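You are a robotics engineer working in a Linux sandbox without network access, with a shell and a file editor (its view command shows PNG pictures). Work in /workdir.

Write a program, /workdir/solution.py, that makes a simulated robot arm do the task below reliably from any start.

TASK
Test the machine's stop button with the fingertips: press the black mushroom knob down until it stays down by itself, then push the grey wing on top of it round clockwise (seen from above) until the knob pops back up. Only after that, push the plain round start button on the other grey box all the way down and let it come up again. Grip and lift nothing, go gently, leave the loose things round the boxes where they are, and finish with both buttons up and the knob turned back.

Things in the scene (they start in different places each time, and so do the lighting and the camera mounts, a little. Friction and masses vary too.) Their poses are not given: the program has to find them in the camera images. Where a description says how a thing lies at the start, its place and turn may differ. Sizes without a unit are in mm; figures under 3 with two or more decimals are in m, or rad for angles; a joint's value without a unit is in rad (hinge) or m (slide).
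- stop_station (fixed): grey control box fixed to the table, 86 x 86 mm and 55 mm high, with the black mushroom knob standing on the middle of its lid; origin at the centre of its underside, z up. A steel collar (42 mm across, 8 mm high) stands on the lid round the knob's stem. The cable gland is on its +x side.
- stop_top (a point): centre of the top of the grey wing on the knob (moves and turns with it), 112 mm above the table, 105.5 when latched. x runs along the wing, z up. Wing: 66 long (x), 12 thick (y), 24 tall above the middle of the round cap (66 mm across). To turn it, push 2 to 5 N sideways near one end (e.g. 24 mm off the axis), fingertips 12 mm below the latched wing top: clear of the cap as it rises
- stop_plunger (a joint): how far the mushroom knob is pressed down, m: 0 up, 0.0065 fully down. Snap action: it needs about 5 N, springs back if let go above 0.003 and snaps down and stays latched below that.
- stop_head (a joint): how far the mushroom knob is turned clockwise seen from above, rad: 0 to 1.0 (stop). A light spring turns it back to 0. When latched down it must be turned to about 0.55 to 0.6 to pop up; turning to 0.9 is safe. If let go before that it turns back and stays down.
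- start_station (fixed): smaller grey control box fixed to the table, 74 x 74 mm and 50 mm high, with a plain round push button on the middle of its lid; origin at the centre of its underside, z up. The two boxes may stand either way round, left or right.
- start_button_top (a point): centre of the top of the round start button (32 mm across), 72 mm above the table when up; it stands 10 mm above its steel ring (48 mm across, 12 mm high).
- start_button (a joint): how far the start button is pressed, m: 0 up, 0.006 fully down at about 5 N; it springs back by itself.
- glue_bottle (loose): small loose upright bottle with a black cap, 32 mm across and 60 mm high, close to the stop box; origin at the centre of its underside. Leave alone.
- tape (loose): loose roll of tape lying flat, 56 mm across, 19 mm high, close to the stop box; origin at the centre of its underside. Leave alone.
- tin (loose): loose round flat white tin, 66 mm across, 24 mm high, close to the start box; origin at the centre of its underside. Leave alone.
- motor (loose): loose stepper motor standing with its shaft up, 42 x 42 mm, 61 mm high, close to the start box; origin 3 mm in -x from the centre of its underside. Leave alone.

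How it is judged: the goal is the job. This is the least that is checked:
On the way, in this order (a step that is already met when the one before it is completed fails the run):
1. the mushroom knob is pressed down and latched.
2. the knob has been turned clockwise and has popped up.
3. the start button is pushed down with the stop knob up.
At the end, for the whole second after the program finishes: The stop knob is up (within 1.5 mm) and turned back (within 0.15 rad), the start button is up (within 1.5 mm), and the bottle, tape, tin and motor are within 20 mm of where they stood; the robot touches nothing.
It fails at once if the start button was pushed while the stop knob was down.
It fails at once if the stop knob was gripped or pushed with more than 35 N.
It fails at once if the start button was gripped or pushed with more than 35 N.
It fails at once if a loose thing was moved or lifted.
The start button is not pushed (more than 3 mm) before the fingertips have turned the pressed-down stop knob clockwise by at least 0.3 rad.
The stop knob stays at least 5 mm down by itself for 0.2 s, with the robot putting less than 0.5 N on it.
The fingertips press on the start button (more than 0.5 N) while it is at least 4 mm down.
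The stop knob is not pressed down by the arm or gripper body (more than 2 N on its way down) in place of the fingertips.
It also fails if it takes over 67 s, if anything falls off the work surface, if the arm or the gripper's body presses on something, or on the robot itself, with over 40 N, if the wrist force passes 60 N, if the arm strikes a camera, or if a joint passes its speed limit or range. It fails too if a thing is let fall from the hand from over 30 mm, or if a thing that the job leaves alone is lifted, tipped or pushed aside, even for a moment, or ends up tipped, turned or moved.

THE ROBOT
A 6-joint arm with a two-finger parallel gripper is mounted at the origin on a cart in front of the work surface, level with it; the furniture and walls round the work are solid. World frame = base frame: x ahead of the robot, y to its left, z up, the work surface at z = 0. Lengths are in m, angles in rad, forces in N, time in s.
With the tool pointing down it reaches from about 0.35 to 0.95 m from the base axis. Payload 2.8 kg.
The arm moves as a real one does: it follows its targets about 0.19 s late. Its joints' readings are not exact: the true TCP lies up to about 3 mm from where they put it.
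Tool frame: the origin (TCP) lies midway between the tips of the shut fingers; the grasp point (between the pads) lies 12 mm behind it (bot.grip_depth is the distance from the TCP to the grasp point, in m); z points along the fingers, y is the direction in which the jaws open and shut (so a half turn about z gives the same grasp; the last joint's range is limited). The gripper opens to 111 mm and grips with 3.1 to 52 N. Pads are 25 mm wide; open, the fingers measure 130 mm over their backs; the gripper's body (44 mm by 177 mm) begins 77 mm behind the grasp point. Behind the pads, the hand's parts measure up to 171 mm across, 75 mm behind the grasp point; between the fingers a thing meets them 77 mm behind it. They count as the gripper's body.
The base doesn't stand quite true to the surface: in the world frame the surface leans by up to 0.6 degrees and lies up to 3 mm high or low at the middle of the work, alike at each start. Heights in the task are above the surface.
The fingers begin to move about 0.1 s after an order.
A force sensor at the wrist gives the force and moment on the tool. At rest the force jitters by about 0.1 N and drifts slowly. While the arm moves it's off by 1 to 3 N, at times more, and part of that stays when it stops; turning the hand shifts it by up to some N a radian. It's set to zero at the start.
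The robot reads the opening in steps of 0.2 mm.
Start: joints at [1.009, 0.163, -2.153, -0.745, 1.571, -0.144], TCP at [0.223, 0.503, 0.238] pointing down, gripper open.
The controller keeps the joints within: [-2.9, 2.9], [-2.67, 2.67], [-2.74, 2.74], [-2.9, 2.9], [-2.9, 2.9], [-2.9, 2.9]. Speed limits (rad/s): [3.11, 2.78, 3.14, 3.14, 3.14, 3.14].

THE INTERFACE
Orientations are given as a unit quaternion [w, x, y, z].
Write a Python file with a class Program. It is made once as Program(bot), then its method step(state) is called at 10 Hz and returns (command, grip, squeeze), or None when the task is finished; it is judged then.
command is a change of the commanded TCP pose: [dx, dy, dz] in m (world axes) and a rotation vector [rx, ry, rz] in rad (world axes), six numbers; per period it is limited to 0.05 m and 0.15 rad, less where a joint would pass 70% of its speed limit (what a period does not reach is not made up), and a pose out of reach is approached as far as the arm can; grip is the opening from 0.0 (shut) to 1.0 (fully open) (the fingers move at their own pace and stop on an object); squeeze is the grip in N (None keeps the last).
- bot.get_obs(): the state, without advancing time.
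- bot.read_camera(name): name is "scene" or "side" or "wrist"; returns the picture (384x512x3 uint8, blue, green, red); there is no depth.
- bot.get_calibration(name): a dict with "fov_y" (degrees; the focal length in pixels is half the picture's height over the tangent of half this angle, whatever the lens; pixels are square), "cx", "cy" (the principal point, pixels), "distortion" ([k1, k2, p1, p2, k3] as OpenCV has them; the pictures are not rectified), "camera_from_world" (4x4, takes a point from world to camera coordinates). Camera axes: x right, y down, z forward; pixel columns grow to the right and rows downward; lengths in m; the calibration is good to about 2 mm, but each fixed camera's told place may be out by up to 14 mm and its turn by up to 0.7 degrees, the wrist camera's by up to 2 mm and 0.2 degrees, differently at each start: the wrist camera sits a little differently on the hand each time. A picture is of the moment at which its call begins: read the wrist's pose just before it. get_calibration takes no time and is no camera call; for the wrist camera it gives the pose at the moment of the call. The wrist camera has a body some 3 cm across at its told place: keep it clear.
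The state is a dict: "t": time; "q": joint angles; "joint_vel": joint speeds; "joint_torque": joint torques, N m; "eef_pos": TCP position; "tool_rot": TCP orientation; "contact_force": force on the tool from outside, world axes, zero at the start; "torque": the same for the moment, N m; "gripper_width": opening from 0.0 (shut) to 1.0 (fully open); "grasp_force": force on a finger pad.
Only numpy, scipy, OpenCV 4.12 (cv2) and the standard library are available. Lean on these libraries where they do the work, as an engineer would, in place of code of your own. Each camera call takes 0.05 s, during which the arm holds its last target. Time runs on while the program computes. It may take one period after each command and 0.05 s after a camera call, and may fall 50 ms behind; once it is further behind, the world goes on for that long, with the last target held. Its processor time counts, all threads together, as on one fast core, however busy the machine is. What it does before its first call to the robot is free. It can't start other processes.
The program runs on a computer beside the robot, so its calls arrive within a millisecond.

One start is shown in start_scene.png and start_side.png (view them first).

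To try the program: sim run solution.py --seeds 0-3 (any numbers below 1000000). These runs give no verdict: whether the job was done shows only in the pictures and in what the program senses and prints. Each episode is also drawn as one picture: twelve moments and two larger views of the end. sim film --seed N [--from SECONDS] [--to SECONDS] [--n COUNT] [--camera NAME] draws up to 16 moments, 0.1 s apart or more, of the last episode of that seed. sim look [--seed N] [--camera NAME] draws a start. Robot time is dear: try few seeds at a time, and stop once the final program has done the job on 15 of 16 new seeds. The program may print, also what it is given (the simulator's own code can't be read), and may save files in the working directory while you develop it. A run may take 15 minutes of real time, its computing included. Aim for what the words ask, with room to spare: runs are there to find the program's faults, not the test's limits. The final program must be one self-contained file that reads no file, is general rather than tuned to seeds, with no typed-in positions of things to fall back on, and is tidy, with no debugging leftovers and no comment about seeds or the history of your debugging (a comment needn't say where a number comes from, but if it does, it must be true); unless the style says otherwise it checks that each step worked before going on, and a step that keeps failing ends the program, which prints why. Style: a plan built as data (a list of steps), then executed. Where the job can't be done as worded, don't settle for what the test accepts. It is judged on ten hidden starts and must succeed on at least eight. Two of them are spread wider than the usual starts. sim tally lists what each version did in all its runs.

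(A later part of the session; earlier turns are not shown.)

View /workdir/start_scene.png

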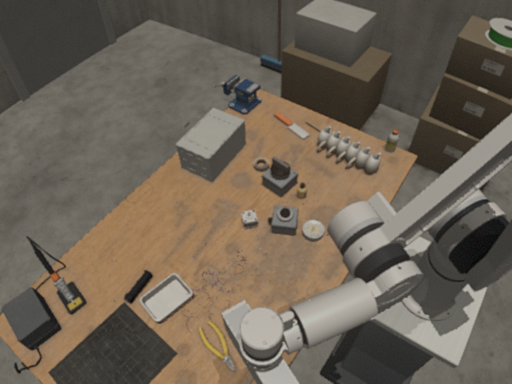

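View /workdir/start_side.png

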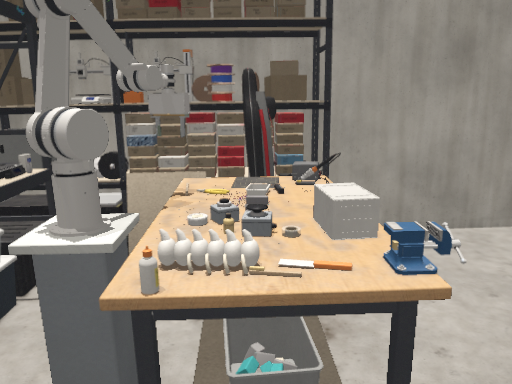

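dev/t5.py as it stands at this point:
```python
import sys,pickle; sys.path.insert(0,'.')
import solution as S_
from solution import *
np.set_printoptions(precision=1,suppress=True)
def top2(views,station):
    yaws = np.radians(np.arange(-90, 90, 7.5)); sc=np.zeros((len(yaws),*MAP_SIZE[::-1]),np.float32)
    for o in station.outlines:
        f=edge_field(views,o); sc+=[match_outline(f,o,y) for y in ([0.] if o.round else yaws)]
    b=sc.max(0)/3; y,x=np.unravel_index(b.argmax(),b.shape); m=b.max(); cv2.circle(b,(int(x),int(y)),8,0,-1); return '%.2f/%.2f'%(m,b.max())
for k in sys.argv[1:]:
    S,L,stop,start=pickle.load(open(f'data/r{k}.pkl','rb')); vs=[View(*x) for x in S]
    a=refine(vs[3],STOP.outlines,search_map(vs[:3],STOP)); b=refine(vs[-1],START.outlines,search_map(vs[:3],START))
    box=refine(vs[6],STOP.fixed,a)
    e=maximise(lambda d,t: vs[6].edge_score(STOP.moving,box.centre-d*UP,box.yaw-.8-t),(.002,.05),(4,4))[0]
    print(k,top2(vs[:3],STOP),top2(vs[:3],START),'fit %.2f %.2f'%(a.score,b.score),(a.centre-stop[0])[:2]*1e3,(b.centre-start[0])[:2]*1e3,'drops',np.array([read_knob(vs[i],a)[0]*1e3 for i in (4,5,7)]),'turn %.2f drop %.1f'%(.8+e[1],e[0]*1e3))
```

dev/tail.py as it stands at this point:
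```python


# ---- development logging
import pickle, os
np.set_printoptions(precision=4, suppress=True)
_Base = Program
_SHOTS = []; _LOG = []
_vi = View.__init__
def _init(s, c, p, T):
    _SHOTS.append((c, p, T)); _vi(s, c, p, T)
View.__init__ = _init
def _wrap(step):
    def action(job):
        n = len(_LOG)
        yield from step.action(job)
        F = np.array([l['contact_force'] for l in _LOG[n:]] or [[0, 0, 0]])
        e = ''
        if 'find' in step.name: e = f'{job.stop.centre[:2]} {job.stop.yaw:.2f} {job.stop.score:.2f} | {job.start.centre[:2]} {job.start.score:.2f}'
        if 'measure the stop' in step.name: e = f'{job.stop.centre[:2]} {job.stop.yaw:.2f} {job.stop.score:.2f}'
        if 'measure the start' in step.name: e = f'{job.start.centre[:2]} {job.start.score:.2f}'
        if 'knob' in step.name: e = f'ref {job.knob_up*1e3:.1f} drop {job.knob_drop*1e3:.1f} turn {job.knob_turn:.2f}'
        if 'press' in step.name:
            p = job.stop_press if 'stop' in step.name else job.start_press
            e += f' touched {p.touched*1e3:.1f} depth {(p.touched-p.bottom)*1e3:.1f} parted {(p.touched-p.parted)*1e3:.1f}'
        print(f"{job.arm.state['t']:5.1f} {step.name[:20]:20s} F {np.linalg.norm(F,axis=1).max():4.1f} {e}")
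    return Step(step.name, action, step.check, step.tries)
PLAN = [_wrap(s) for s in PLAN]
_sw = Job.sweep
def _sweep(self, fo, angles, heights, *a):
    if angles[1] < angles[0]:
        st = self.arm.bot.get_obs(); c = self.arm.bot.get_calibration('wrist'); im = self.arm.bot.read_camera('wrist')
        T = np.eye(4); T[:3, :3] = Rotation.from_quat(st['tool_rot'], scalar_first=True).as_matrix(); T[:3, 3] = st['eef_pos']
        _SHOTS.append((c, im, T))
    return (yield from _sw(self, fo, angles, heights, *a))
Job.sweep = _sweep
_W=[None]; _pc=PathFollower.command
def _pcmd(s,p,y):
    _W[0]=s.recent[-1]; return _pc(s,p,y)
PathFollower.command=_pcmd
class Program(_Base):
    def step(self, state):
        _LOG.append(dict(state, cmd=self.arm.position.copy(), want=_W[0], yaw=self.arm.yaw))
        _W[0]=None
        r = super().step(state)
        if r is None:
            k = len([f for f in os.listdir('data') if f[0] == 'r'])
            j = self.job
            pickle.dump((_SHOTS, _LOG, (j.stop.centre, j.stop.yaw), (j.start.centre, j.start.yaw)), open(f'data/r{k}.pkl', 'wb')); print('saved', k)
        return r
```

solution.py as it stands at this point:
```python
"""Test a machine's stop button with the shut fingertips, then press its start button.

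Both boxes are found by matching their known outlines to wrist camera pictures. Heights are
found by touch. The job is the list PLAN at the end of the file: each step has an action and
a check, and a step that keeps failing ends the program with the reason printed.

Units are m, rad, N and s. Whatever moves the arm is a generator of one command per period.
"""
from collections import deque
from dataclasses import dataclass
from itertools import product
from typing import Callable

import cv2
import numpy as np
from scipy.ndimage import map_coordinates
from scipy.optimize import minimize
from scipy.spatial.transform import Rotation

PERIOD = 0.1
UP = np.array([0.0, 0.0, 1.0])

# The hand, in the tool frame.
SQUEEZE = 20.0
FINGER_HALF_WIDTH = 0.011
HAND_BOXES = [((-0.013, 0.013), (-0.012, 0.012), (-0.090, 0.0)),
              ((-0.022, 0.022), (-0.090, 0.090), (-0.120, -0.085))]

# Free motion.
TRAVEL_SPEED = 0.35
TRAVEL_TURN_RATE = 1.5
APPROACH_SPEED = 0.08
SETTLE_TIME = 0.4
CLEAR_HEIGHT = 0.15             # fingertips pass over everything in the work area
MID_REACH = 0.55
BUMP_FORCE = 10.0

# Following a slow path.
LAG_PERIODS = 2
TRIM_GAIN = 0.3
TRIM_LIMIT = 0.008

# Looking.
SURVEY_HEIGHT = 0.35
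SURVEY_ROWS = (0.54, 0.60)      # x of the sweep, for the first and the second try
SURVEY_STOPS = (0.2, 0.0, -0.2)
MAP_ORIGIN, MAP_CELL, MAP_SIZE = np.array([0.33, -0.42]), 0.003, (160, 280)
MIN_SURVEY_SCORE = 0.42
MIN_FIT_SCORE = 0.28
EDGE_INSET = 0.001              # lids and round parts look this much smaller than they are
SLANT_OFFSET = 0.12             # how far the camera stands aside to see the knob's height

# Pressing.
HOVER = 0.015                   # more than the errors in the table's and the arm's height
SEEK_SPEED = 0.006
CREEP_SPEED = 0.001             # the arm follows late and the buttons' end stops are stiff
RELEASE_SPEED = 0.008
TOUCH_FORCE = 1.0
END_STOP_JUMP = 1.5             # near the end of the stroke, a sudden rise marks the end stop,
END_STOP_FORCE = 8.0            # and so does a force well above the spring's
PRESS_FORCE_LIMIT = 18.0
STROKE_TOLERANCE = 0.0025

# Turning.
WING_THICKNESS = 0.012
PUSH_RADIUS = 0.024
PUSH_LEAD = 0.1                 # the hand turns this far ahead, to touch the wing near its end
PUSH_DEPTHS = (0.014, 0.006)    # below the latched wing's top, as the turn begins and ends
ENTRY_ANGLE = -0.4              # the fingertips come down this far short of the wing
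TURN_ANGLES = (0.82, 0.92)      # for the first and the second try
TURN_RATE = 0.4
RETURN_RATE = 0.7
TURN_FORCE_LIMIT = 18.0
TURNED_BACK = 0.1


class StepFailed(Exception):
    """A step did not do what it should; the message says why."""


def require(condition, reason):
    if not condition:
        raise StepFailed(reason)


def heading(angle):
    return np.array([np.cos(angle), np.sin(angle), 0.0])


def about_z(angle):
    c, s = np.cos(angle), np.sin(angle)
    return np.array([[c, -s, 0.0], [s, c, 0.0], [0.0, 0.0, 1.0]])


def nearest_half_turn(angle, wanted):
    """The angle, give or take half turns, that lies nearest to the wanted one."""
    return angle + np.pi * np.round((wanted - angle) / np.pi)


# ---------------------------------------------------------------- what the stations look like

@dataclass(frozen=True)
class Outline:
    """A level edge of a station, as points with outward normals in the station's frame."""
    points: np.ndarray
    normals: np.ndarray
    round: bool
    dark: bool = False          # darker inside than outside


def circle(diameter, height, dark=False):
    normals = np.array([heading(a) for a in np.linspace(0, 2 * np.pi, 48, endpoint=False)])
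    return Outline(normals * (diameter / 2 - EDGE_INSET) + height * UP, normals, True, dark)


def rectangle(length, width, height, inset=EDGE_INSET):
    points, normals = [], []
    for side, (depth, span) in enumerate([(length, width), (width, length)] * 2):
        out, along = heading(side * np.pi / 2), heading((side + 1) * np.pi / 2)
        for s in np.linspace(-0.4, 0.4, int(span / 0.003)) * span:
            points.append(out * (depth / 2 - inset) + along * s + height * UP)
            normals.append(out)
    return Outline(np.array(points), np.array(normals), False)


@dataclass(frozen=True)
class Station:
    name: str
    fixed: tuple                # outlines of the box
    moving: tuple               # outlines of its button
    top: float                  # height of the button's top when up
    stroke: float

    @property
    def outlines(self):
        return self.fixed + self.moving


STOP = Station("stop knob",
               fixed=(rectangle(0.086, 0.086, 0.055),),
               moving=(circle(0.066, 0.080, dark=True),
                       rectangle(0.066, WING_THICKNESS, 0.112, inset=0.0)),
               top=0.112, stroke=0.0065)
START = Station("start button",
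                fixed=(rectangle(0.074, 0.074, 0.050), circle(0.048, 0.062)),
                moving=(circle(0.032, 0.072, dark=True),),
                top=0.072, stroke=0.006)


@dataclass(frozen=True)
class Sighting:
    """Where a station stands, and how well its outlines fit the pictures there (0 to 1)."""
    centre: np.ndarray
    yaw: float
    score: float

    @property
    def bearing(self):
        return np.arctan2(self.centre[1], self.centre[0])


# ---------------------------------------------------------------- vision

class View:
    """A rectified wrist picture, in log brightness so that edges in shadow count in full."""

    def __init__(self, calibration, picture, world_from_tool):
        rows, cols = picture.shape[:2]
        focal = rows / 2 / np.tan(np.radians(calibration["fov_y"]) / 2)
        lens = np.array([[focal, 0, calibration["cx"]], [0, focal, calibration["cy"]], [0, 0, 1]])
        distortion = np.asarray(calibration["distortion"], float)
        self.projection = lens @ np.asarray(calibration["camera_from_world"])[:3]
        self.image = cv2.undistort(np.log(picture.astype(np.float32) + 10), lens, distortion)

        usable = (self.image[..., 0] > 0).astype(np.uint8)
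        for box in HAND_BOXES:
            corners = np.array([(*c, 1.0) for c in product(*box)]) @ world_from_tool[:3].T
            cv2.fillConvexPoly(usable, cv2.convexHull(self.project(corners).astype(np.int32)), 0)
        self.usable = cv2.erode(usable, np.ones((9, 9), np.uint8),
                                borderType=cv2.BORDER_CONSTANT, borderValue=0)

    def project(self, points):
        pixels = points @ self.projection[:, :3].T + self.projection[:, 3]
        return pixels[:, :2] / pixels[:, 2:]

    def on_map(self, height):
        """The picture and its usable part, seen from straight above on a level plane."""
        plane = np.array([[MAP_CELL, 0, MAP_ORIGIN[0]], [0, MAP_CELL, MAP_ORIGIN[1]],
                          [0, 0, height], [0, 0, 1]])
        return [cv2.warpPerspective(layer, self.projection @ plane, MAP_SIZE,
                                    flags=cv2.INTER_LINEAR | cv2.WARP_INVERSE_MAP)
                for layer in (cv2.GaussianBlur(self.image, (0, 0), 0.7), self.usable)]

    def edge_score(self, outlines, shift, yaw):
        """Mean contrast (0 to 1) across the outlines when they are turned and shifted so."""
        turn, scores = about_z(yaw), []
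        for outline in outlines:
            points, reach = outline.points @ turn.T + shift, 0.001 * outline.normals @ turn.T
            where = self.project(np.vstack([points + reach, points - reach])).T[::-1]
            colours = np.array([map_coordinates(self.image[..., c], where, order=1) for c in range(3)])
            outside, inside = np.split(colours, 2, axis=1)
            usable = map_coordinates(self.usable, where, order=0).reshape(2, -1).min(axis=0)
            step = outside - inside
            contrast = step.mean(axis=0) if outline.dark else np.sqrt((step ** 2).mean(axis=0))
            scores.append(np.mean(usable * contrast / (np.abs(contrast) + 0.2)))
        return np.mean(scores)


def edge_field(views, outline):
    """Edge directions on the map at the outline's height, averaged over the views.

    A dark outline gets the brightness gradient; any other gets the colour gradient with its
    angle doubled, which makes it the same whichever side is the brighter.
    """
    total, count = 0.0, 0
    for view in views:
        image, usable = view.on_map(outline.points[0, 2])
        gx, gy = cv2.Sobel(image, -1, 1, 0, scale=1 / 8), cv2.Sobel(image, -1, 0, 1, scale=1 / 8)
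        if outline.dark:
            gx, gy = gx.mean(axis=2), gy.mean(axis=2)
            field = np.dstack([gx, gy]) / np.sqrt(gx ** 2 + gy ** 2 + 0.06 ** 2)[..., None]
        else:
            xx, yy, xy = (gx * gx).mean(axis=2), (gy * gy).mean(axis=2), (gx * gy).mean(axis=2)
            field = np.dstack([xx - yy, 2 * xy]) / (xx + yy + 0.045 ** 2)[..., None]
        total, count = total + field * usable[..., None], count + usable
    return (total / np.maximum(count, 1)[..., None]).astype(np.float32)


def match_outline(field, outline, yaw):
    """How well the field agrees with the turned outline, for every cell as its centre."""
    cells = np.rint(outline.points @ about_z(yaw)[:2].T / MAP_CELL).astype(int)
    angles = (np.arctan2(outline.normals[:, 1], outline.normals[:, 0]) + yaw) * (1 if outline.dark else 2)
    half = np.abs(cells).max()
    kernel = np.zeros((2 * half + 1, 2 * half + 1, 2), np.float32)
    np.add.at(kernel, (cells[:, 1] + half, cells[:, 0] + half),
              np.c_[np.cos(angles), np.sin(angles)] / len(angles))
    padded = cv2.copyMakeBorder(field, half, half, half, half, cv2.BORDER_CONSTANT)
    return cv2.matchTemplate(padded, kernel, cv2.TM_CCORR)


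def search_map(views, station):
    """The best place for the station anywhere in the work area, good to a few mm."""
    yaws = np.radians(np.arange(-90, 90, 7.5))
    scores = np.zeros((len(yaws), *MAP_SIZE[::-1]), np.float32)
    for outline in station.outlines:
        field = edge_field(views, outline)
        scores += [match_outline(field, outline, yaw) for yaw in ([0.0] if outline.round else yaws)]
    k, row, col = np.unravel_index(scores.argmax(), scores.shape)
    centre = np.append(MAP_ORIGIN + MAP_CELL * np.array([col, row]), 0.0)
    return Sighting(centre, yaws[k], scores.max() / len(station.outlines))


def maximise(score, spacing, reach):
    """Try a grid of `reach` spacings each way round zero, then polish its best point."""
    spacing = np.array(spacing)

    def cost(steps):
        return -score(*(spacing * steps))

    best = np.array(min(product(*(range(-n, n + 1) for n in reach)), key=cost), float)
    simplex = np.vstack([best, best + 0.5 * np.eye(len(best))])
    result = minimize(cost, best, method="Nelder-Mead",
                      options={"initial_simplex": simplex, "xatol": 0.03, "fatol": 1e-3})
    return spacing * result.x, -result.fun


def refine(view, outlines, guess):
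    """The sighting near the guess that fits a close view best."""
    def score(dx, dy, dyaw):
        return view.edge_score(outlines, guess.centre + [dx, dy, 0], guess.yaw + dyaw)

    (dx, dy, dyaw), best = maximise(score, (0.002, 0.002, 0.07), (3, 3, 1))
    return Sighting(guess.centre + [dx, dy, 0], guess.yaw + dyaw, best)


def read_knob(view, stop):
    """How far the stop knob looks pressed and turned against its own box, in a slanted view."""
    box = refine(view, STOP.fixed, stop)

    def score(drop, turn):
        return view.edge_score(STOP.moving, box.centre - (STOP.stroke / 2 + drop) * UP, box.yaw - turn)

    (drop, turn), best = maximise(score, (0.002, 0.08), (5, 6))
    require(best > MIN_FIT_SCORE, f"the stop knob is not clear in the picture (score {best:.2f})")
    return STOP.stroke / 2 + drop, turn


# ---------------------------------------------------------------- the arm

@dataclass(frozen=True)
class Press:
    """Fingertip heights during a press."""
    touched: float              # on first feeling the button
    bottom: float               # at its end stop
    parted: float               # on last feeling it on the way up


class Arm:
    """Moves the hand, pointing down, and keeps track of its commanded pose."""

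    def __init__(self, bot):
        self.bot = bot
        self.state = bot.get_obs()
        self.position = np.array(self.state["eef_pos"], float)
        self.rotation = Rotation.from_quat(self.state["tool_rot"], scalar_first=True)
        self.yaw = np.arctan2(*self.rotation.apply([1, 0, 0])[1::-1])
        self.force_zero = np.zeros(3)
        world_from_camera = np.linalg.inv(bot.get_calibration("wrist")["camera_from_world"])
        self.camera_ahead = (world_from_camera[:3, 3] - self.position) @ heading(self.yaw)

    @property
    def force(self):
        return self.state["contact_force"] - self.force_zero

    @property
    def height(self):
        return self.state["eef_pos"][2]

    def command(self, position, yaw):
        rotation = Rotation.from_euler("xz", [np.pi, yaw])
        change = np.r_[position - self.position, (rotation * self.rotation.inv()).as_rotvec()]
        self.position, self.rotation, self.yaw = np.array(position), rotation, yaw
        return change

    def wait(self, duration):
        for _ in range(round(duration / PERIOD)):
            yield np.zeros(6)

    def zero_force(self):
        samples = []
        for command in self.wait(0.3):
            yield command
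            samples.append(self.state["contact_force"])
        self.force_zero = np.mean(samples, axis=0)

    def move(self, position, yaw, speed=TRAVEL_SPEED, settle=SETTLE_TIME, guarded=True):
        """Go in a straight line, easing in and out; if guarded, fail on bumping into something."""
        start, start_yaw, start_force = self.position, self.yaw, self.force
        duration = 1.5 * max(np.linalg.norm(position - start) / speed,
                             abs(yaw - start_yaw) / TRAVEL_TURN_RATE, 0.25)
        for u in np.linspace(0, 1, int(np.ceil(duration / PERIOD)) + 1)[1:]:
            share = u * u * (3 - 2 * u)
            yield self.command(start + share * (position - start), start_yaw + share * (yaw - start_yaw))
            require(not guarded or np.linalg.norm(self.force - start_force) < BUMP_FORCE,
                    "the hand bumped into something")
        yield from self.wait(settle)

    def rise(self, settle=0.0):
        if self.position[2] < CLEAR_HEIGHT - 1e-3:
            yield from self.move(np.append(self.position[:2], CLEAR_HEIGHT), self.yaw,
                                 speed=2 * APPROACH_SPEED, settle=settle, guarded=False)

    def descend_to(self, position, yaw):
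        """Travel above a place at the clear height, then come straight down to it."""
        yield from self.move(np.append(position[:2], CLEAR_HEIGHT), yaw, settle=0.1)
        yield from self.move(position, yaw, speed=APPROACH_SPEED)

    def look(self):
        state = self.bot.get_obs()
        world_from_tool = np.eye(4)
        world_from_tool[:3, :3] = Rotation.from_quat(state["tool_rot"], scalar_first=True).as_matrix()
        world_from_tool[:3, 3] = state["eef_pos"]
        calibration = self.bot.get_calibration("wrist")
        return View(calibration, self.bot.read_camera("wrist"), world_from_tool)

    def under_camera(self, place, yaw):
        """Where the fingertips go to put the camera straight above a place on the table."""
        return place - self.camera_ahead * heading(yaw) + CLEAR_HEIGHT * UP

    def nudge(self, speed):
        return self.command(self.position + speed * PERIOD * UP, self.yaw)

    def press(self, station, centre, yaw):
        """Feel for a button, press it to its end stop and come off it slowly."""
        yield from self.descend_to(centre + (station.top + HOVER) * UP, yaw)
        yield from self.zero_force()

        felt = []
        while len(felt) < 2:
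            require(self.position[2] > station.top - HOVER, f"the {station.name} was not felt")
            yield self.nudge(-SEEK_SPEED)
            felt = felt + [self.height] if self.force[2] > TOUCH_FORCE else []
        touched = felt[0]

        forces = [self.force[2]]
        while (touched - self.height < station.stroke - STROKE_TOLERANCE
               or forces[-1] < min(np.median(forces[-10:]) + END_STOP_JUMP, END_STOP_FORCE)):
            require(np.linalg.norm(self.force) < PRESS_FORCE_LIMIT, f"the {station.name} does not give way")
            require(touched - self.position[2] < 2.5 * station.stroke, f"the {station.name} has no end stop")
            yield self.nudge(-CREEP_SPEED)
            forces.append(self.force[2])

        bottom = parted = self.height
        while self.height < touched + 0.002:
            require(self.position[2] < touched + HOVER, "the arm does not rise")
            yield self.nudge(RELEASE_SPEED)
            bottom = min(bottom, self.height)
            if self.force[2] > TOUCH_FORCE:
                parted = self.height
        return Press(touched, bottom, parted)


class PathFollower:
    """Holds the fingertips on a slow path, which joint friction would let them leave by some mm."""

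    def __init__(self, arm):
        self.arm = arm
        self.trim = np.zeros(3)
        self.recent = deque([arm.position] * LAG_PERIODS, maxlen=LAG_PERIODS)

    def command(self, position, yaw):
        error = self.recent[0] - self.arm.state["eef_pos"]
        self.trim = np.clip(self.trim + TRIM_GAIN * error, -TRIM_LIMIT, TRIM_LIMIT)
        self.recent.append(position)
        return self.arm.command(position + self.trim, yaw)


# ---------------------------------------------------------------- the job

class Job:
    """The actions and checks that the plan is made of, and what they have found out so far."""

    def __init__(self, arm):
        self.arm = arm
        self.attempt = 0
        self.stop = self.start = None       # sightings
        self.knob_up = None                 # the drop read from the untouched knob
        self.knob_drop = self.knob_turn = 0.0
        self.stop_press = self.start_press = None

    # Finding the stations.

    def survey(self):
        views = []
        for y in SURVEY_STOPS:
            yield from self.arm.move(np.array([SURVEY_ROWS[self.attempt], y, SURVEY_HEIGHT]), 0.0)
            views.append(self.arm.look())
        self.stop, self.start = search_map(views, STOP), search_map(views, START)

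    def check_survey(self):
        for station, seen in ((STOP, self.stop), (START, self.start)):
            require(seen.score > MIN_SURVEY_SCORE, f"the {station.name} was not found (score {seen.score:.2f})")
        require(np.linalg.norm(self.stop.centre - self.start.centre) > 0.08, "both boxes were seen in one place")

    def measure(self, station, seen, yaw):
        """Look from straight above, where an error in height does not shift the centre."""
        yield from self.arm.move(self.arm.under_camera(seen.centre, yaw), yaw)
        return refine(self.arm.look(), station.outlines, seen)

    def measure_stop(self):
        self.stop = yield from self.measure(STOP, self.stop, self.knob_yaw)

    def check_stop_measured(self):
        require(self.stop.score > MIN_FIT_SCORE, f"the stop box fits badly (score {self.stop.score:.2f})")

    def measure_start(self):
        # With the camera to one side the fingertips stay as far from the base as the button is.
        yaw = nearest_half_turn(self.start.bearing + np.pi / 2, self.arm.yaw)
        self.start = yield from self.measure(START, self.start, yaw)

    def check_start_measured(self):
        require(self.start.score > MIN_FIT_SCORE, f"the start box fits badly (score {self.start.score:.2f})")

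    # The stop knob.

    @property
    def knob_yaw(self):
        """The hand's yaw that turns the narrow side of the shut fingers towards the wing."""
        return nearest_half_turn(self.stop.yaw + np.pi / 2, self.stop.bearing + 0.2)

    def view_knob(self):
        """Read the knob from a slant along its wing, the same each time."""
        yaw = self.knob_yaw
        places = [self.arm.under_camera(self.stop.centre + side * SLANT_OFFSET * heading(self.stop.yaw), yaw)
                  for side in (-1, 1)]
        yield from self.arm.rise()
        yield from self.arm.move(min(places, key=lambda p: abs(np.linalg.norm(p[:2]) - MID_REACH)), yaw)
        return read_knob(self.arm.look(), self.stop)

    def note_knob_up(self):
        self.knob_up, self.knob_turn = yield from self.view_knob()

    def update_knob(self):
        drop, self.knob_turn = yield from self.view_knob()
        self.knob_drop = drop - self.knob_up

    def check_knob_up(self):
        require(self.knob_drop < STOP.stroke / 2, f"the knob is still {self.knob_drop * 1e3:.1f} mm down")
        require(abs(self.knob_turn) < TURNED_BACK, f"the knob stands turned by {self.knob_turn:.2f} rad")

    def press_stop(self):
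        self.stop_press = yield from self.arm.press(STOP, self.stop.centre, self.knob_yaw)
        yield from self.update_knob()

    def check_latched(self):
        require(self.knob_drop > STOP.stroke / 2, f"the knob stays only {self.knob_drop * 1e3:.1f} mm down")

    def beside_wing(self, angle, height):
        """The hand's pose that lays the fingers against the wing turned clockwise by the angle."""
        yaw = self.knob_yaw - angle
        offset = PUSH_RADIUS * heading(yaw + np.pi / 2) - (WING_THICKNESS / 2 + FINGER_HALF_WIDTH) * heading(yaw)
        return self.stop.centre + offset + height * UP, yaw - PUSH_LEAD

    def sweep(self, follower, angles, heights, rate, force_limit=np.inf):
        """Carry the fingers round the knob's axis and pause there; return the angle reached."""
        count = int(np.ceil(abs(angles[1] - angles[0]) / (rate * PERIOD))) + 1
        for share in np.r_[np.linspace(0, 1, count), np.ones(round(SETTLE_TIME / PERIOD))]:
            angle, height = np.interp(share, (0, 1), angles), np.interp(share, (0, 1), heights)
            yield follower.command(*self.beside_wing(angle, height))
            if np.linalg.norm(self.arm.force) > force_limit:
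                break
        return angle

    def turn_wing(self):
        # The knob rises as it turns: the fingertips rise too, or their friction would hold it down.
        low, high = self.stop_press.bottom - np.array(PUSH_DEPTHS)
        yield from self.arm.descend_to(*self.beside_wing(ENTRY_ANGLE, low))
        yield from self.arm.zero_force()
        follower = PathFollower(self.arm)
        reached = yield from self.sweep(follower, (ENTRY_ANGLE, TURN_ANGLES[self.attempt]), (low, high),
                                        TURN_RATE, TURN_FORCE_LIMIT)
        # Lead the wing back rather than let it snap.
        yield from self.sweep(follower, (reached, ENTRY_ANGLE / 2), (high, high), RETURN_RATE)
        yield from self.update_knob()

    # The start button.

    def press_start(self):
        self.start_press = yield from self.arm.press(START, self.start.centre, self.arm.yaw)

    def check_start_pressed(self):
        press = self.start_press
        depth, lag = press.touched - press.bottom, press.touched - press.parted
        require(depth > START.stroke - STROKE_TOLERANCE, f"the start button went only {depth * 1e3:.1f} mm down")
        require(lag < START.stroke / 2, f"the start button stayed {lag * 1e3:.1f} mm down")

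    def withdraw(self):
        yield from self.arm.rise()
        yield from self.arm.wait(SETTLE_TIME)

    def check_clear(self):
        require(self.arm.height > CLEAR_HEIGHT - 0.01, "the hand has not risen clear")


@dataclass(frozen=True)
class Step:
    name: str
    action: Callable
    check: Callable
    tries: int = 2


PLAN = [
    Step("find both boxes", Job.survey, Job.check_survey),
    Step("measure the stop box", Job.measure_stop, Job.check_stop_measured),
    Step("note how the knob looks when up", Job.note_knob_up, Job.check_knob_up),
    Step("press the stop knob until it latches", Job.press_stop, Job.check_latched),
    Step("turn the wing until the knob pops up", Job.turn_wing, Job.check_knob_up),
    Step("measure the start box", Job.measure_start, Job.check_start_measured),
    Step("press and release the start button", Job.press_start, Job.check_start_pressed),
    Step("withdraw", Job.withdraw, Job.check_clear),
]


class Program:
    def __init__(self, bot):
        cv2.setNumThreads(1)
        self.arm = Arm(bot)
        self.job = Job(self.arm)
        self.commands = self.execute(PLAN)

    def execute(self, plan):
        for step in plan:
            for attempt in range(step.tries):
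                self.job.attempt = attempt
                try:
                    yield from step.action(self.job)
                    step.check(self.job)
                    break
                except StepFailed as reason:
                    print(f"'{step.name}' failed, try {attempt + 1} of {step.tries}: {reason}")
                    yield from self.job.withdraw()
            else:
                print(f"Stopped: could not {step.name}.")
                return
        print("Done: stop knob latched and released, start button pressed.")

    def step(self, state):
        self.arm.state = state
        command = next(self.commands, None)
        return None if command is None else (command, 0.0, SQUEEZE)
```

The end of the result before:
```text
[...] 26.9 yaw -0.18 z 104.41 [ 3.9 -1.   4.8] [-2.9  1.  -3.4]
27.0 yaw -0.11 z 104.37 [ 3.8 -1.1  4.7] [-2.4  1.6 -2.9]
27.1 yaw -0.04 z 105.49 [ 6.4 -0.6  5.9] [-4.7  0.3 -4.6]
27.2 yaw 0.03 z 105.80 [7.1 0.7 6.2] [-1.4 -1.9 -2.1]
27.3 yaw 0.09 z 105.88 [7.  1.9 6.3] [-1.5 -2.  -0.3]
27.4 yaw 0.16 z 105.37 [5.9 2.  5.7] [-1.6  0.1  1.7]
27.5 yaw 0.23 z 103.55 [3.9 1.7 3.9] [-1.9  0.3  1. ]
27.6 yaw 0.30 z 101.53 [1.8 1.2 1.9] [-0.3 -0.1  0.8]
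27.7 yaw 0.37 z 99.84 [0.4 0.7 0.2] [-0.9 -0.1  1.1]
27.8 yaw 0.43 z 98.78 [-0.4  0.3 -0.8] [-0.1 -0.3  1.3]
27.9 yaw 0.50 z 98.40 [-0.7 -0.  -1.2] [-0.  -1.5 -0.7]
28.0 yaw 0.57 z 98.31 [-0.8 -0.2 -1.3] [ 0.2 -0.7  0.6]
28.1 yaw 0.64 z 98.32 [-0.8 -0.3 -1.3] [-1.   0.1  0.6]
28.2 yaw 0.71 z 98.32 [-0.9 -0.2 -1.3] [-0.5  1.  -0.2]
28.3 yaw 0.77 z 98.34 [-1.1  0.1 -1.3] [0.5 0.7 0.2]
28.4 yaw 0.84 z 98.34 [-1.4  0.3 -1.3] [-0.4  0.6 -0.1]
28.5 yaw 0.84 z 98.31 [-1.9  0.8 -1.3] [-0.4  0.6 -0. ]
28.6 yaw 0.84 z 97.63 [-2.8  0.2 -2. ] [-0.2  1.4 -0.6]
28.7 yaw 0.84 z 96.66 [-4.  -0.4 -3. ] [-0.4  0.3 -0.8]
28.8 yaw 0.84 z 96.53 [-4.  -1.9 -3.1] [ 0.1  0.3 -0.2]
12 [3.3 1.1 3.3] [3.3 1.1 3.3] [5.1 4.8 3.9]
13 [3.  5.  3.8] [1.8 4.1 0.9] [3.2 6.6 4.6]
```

```bash
cd /workdir; python3 - <<'E'
s=open('solution.py').read()
def rep(a,b):
    global s
    assert s.count(a)==1,a
    s=s.replace(a,b)
rep("TURN_ANGLES = (0.82, 0.92)","TURN_ANGLES = (0.80, 0.90)")
rep("knob's axis and pause there; return","knob's axis, unless it resists; return")
rep('''        for share in np.r_[np.linspace(0, 1, count), np.ones(round(SETTLE_TIME / PERIOD))]:
            angle, height = np.interp(share, (0, 1), angles), np.interp(share, (0, 1), heights)
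''','''        for angle, height in zip(np.linspace(*angles, count), np.linspace(*heights, count)):
''')
rep('''RETURN_RATE)
        yield from self.update_knob()''','''RETURN_RATE)
        yield from self.arm.wait(LAG_PERIODS * PERIOD)
        yield from self.update_knob()''')
open('solution.py','w').write(s)
t=open('dev/tail.py').read()
t=t.replace("""    if angles[1] < angles[0]:
        st = self.arm.bot.get_obs()""","""    g = _sw(self, fo, angles, heights, *a)
    if angles[1] < angles[0]:
        yield next(g); yield next(g)
        st = self.arm.bot.get_obs()""").replace("return (yield from _sw(self, fo, angles, heights, *a))","return (yield from g)")
open('dev/tail.py','w').write(t)
E
cat solution.py dev/tail.py > dev/logged.py; sim run dev/logged.py --seeds 7;  sim run dev/logged.py --seeds 12-14; python3 dev/t5.py 14 15 16 17
python3 - <<'E'
import pickle,numpy as np
np.set_printoptions(precision=1,suppress=True,linewidth=200)
for k in (14,15,16,17):
  S,L,_,_=pickle.load(open(f'/workdir/data/r{k}.pkl','rb'))
  L=[l for l in L if l['want'] is not None]
  E=np.array([l['eef_pos']-l['want'] for l in L])*1e3; print(k,np.abs(E[:32]).max(0),E[32],E[32:].min(0),E[32:].max(0))
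E
```

```text
seed 7: ran (44.72 s, 0.17 s of it while the program computed)
  peaks (forces smoothed over 0.04 s; joint_speed as a share of its limit): {'wrist_N': 8.43, 'joint_speed': 0.4}
  printed:
      5.1 find both boxes      F  4.2 [ 0.525 -0.165] -0.79 0.71 | [0.48  0.234] 0.72
      6.7 measure the stop box F  3.4 [ 0.5227 -0.166 ] -0.83 0.64
      7.7 note how the knob lo F  2.7 ref 0.5 drop 0.0 turn -0.00
     20.5 press the stop knob  F  5.6 ref 0.5 drop 6.5 turn 0.00 touched 112.2 depth 6.6 parted 6.6
     29.8 turn the wing until  F  4.8 ref 0.5 drop -0.1 turn -0.00
     32.4 measure the start bo F  3.4 [0.4764 0.2321] 0.56
     42.3 press and release th F  8.6  touched 75.6 depth 5.7 parted 1.4
     43.4 withdraw             F  1.6 
    Done: stop knob latched and released, start button pressed.
    saved 14
seed 7 drawn, picture: /workdir/pics/film_20_7.png
1 run
seed 12: ran (44.75 s, 0.2 s of it while the program computed)
  peaks (forces smoothed over 0.04 s; joint_speed as a share of its limit): {'wrist_N': 8.56, 'joint_speed': 0.45}
  printed:
      5.1 find both boxes      F  4.4 [ 0.618 -0.198] -0.65 0.80 | [0.591 0.231] 0.83
      6.8 measure the stop box F  3.3 [ 0.6148 -0.1968] -0.60 0.64
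      7.8 note how the knob lo F  3.0 ref -0.2 drop 0.0 turn 0.00
     20.6 press the stop knob  F  6.2 ref -0.2 drop 6.3 turn -0.00 touched 111.4 depth 6.6 parted 6.5
     29.8 turn the wing until  F  6.1 ref -0.2 drop -0.4 turn 0.01
     31.9 measure the start bo F  3.8 [0.5853 0.2299] 0.59
     42.4 press and release th F  9.0  touched 75.1 depth 5.9 parted 1.6
     43.5 withdraw             F  1.9 
    Done: stop knob latched and released, start button pressed.
    saved 16
seed 13: ran (43.55 s, 0.2 s of it while the program computed)
  peaks (forces smoothed over 0.04 s; joint_speed as a share of its limit): {'wrist_N': 9.57, 'joint_speed': 0.38}
  printed:
      5.1 find both boxes      F  4.3 [0.525 0.006] -0.39 0.74 | [0.516 0.192] 0.75
      7.0 measure the stop box F  4.1 [0.5209 0.0065] -0.38 0.61
      8.0 note how the knob lo F  2.1 ref -0.6 drop 0.0 turn 0.00
     20.9 press the stop knob  F  7.8 ref -0.6 drop 6.9 turn -0.00 touched 113.7 depth 6.6 parted 6.5
     30.2 turn the wing until  F  8.8 ref -0.6 drop 0.1 turn -0.01
     31.8 measure the start bo F  3.4 [0.5139 0.1938] 0.55
     41.1 press and release th F  8.1  touched 74.5 depth 5.1 parted -0.4
     42.2 withdraw             F  2.6 
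    Done: stop knob latched and released, start button pressed.
    saved 15
seed 14: ran (45.35 s, 0.2 s of it while the program computed)
  peaks (forces smoothed over 0.04 s; joint_speed as a share of its limit): {'wrist_N': 8.53, 'joint_speed': 0.47}
  printed:
      5.1 find both boxes      F  3.8 [ 0.615 -0.231] 0.52 0.74 | [0.498 0.207] 0.72
      6.8 measure the stop box F  4.0 [ 0.6171 -0.2311] 0.59 0.59
      7.9 note how the knob lo F  2.8 ref 0.1 drop 0.0 turn -0.01
     20.6 press the stop knob  F  5.8 ref 0.1 drop 5.6 turn -0.01 touched 111.0 depth 6.5 parted 6.5
     29.9 turn the wing until  F  6.7 ref 0.1 drop 0.1 turn -0.01
     32.5 measure the start bo F  3.9 [0.4979 0.2073] 0.55
     43.0 press and release th F  8.5  touched 75.7 depth 6.1 parted 0.5
     44.0 withdraw             F  2.0 
    Done: stop knob latched and released, start button pressed.
    saved 17
seed 12 drawn, picture: /workdir/pics/film_23_12.png
seed 13 drawn, picture: /workdir/pics/film_23_13.png
seed 14 drawn, picture: /workdir/pics/film_23_14.png
3 run
14 0.71/0.31 0.72/0.36 fit 0.64 0.56 [0. 0.] [0. 0.] drops [0.5 7.  0.4] turn 0.86 drop 0.3
15 0.74/0.28 0.75/0.31 fit 0.61 0.55 [0. 0.] [0. 0.] drops [-0.6  6.2 -0.5] turn 0.91 drop -1.9
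16 0.80/0.31 0.83/0.35 fit 0.64 0.59 [0. 0.] [0. 0.] drops [-0.2  6.1 -0.6] turn 0.84 drop -0.2
17 0.74/0.29 0.72/0.34 fit 0.59 0.55 [0. 0.] [0. 0.] drops [0.1 5.7 0.2] turn 0.82 drop 0.1
14 [3.9 2.  3.1] [ 1.3 -0.2  0.8] [-2.  -0.9 -1.4] [7.8 2.5 5.2]
15 [3.9 0.7 3.3] [0.7 0.4 0.3] [-2.3 -1.3 -1.5] [5.7 4.5 4.4]
16 [2.9 1.5 4.5] [0.7 0.5 0.3] [-3.3 -1.4 -2.7] [7.3 3.5 6.3]
17 [3.8 3.5 2.4] [ 0.  -0.6  0.1] [-1.9 -8.6 -3.1] [1.9 2.  0.7]
```

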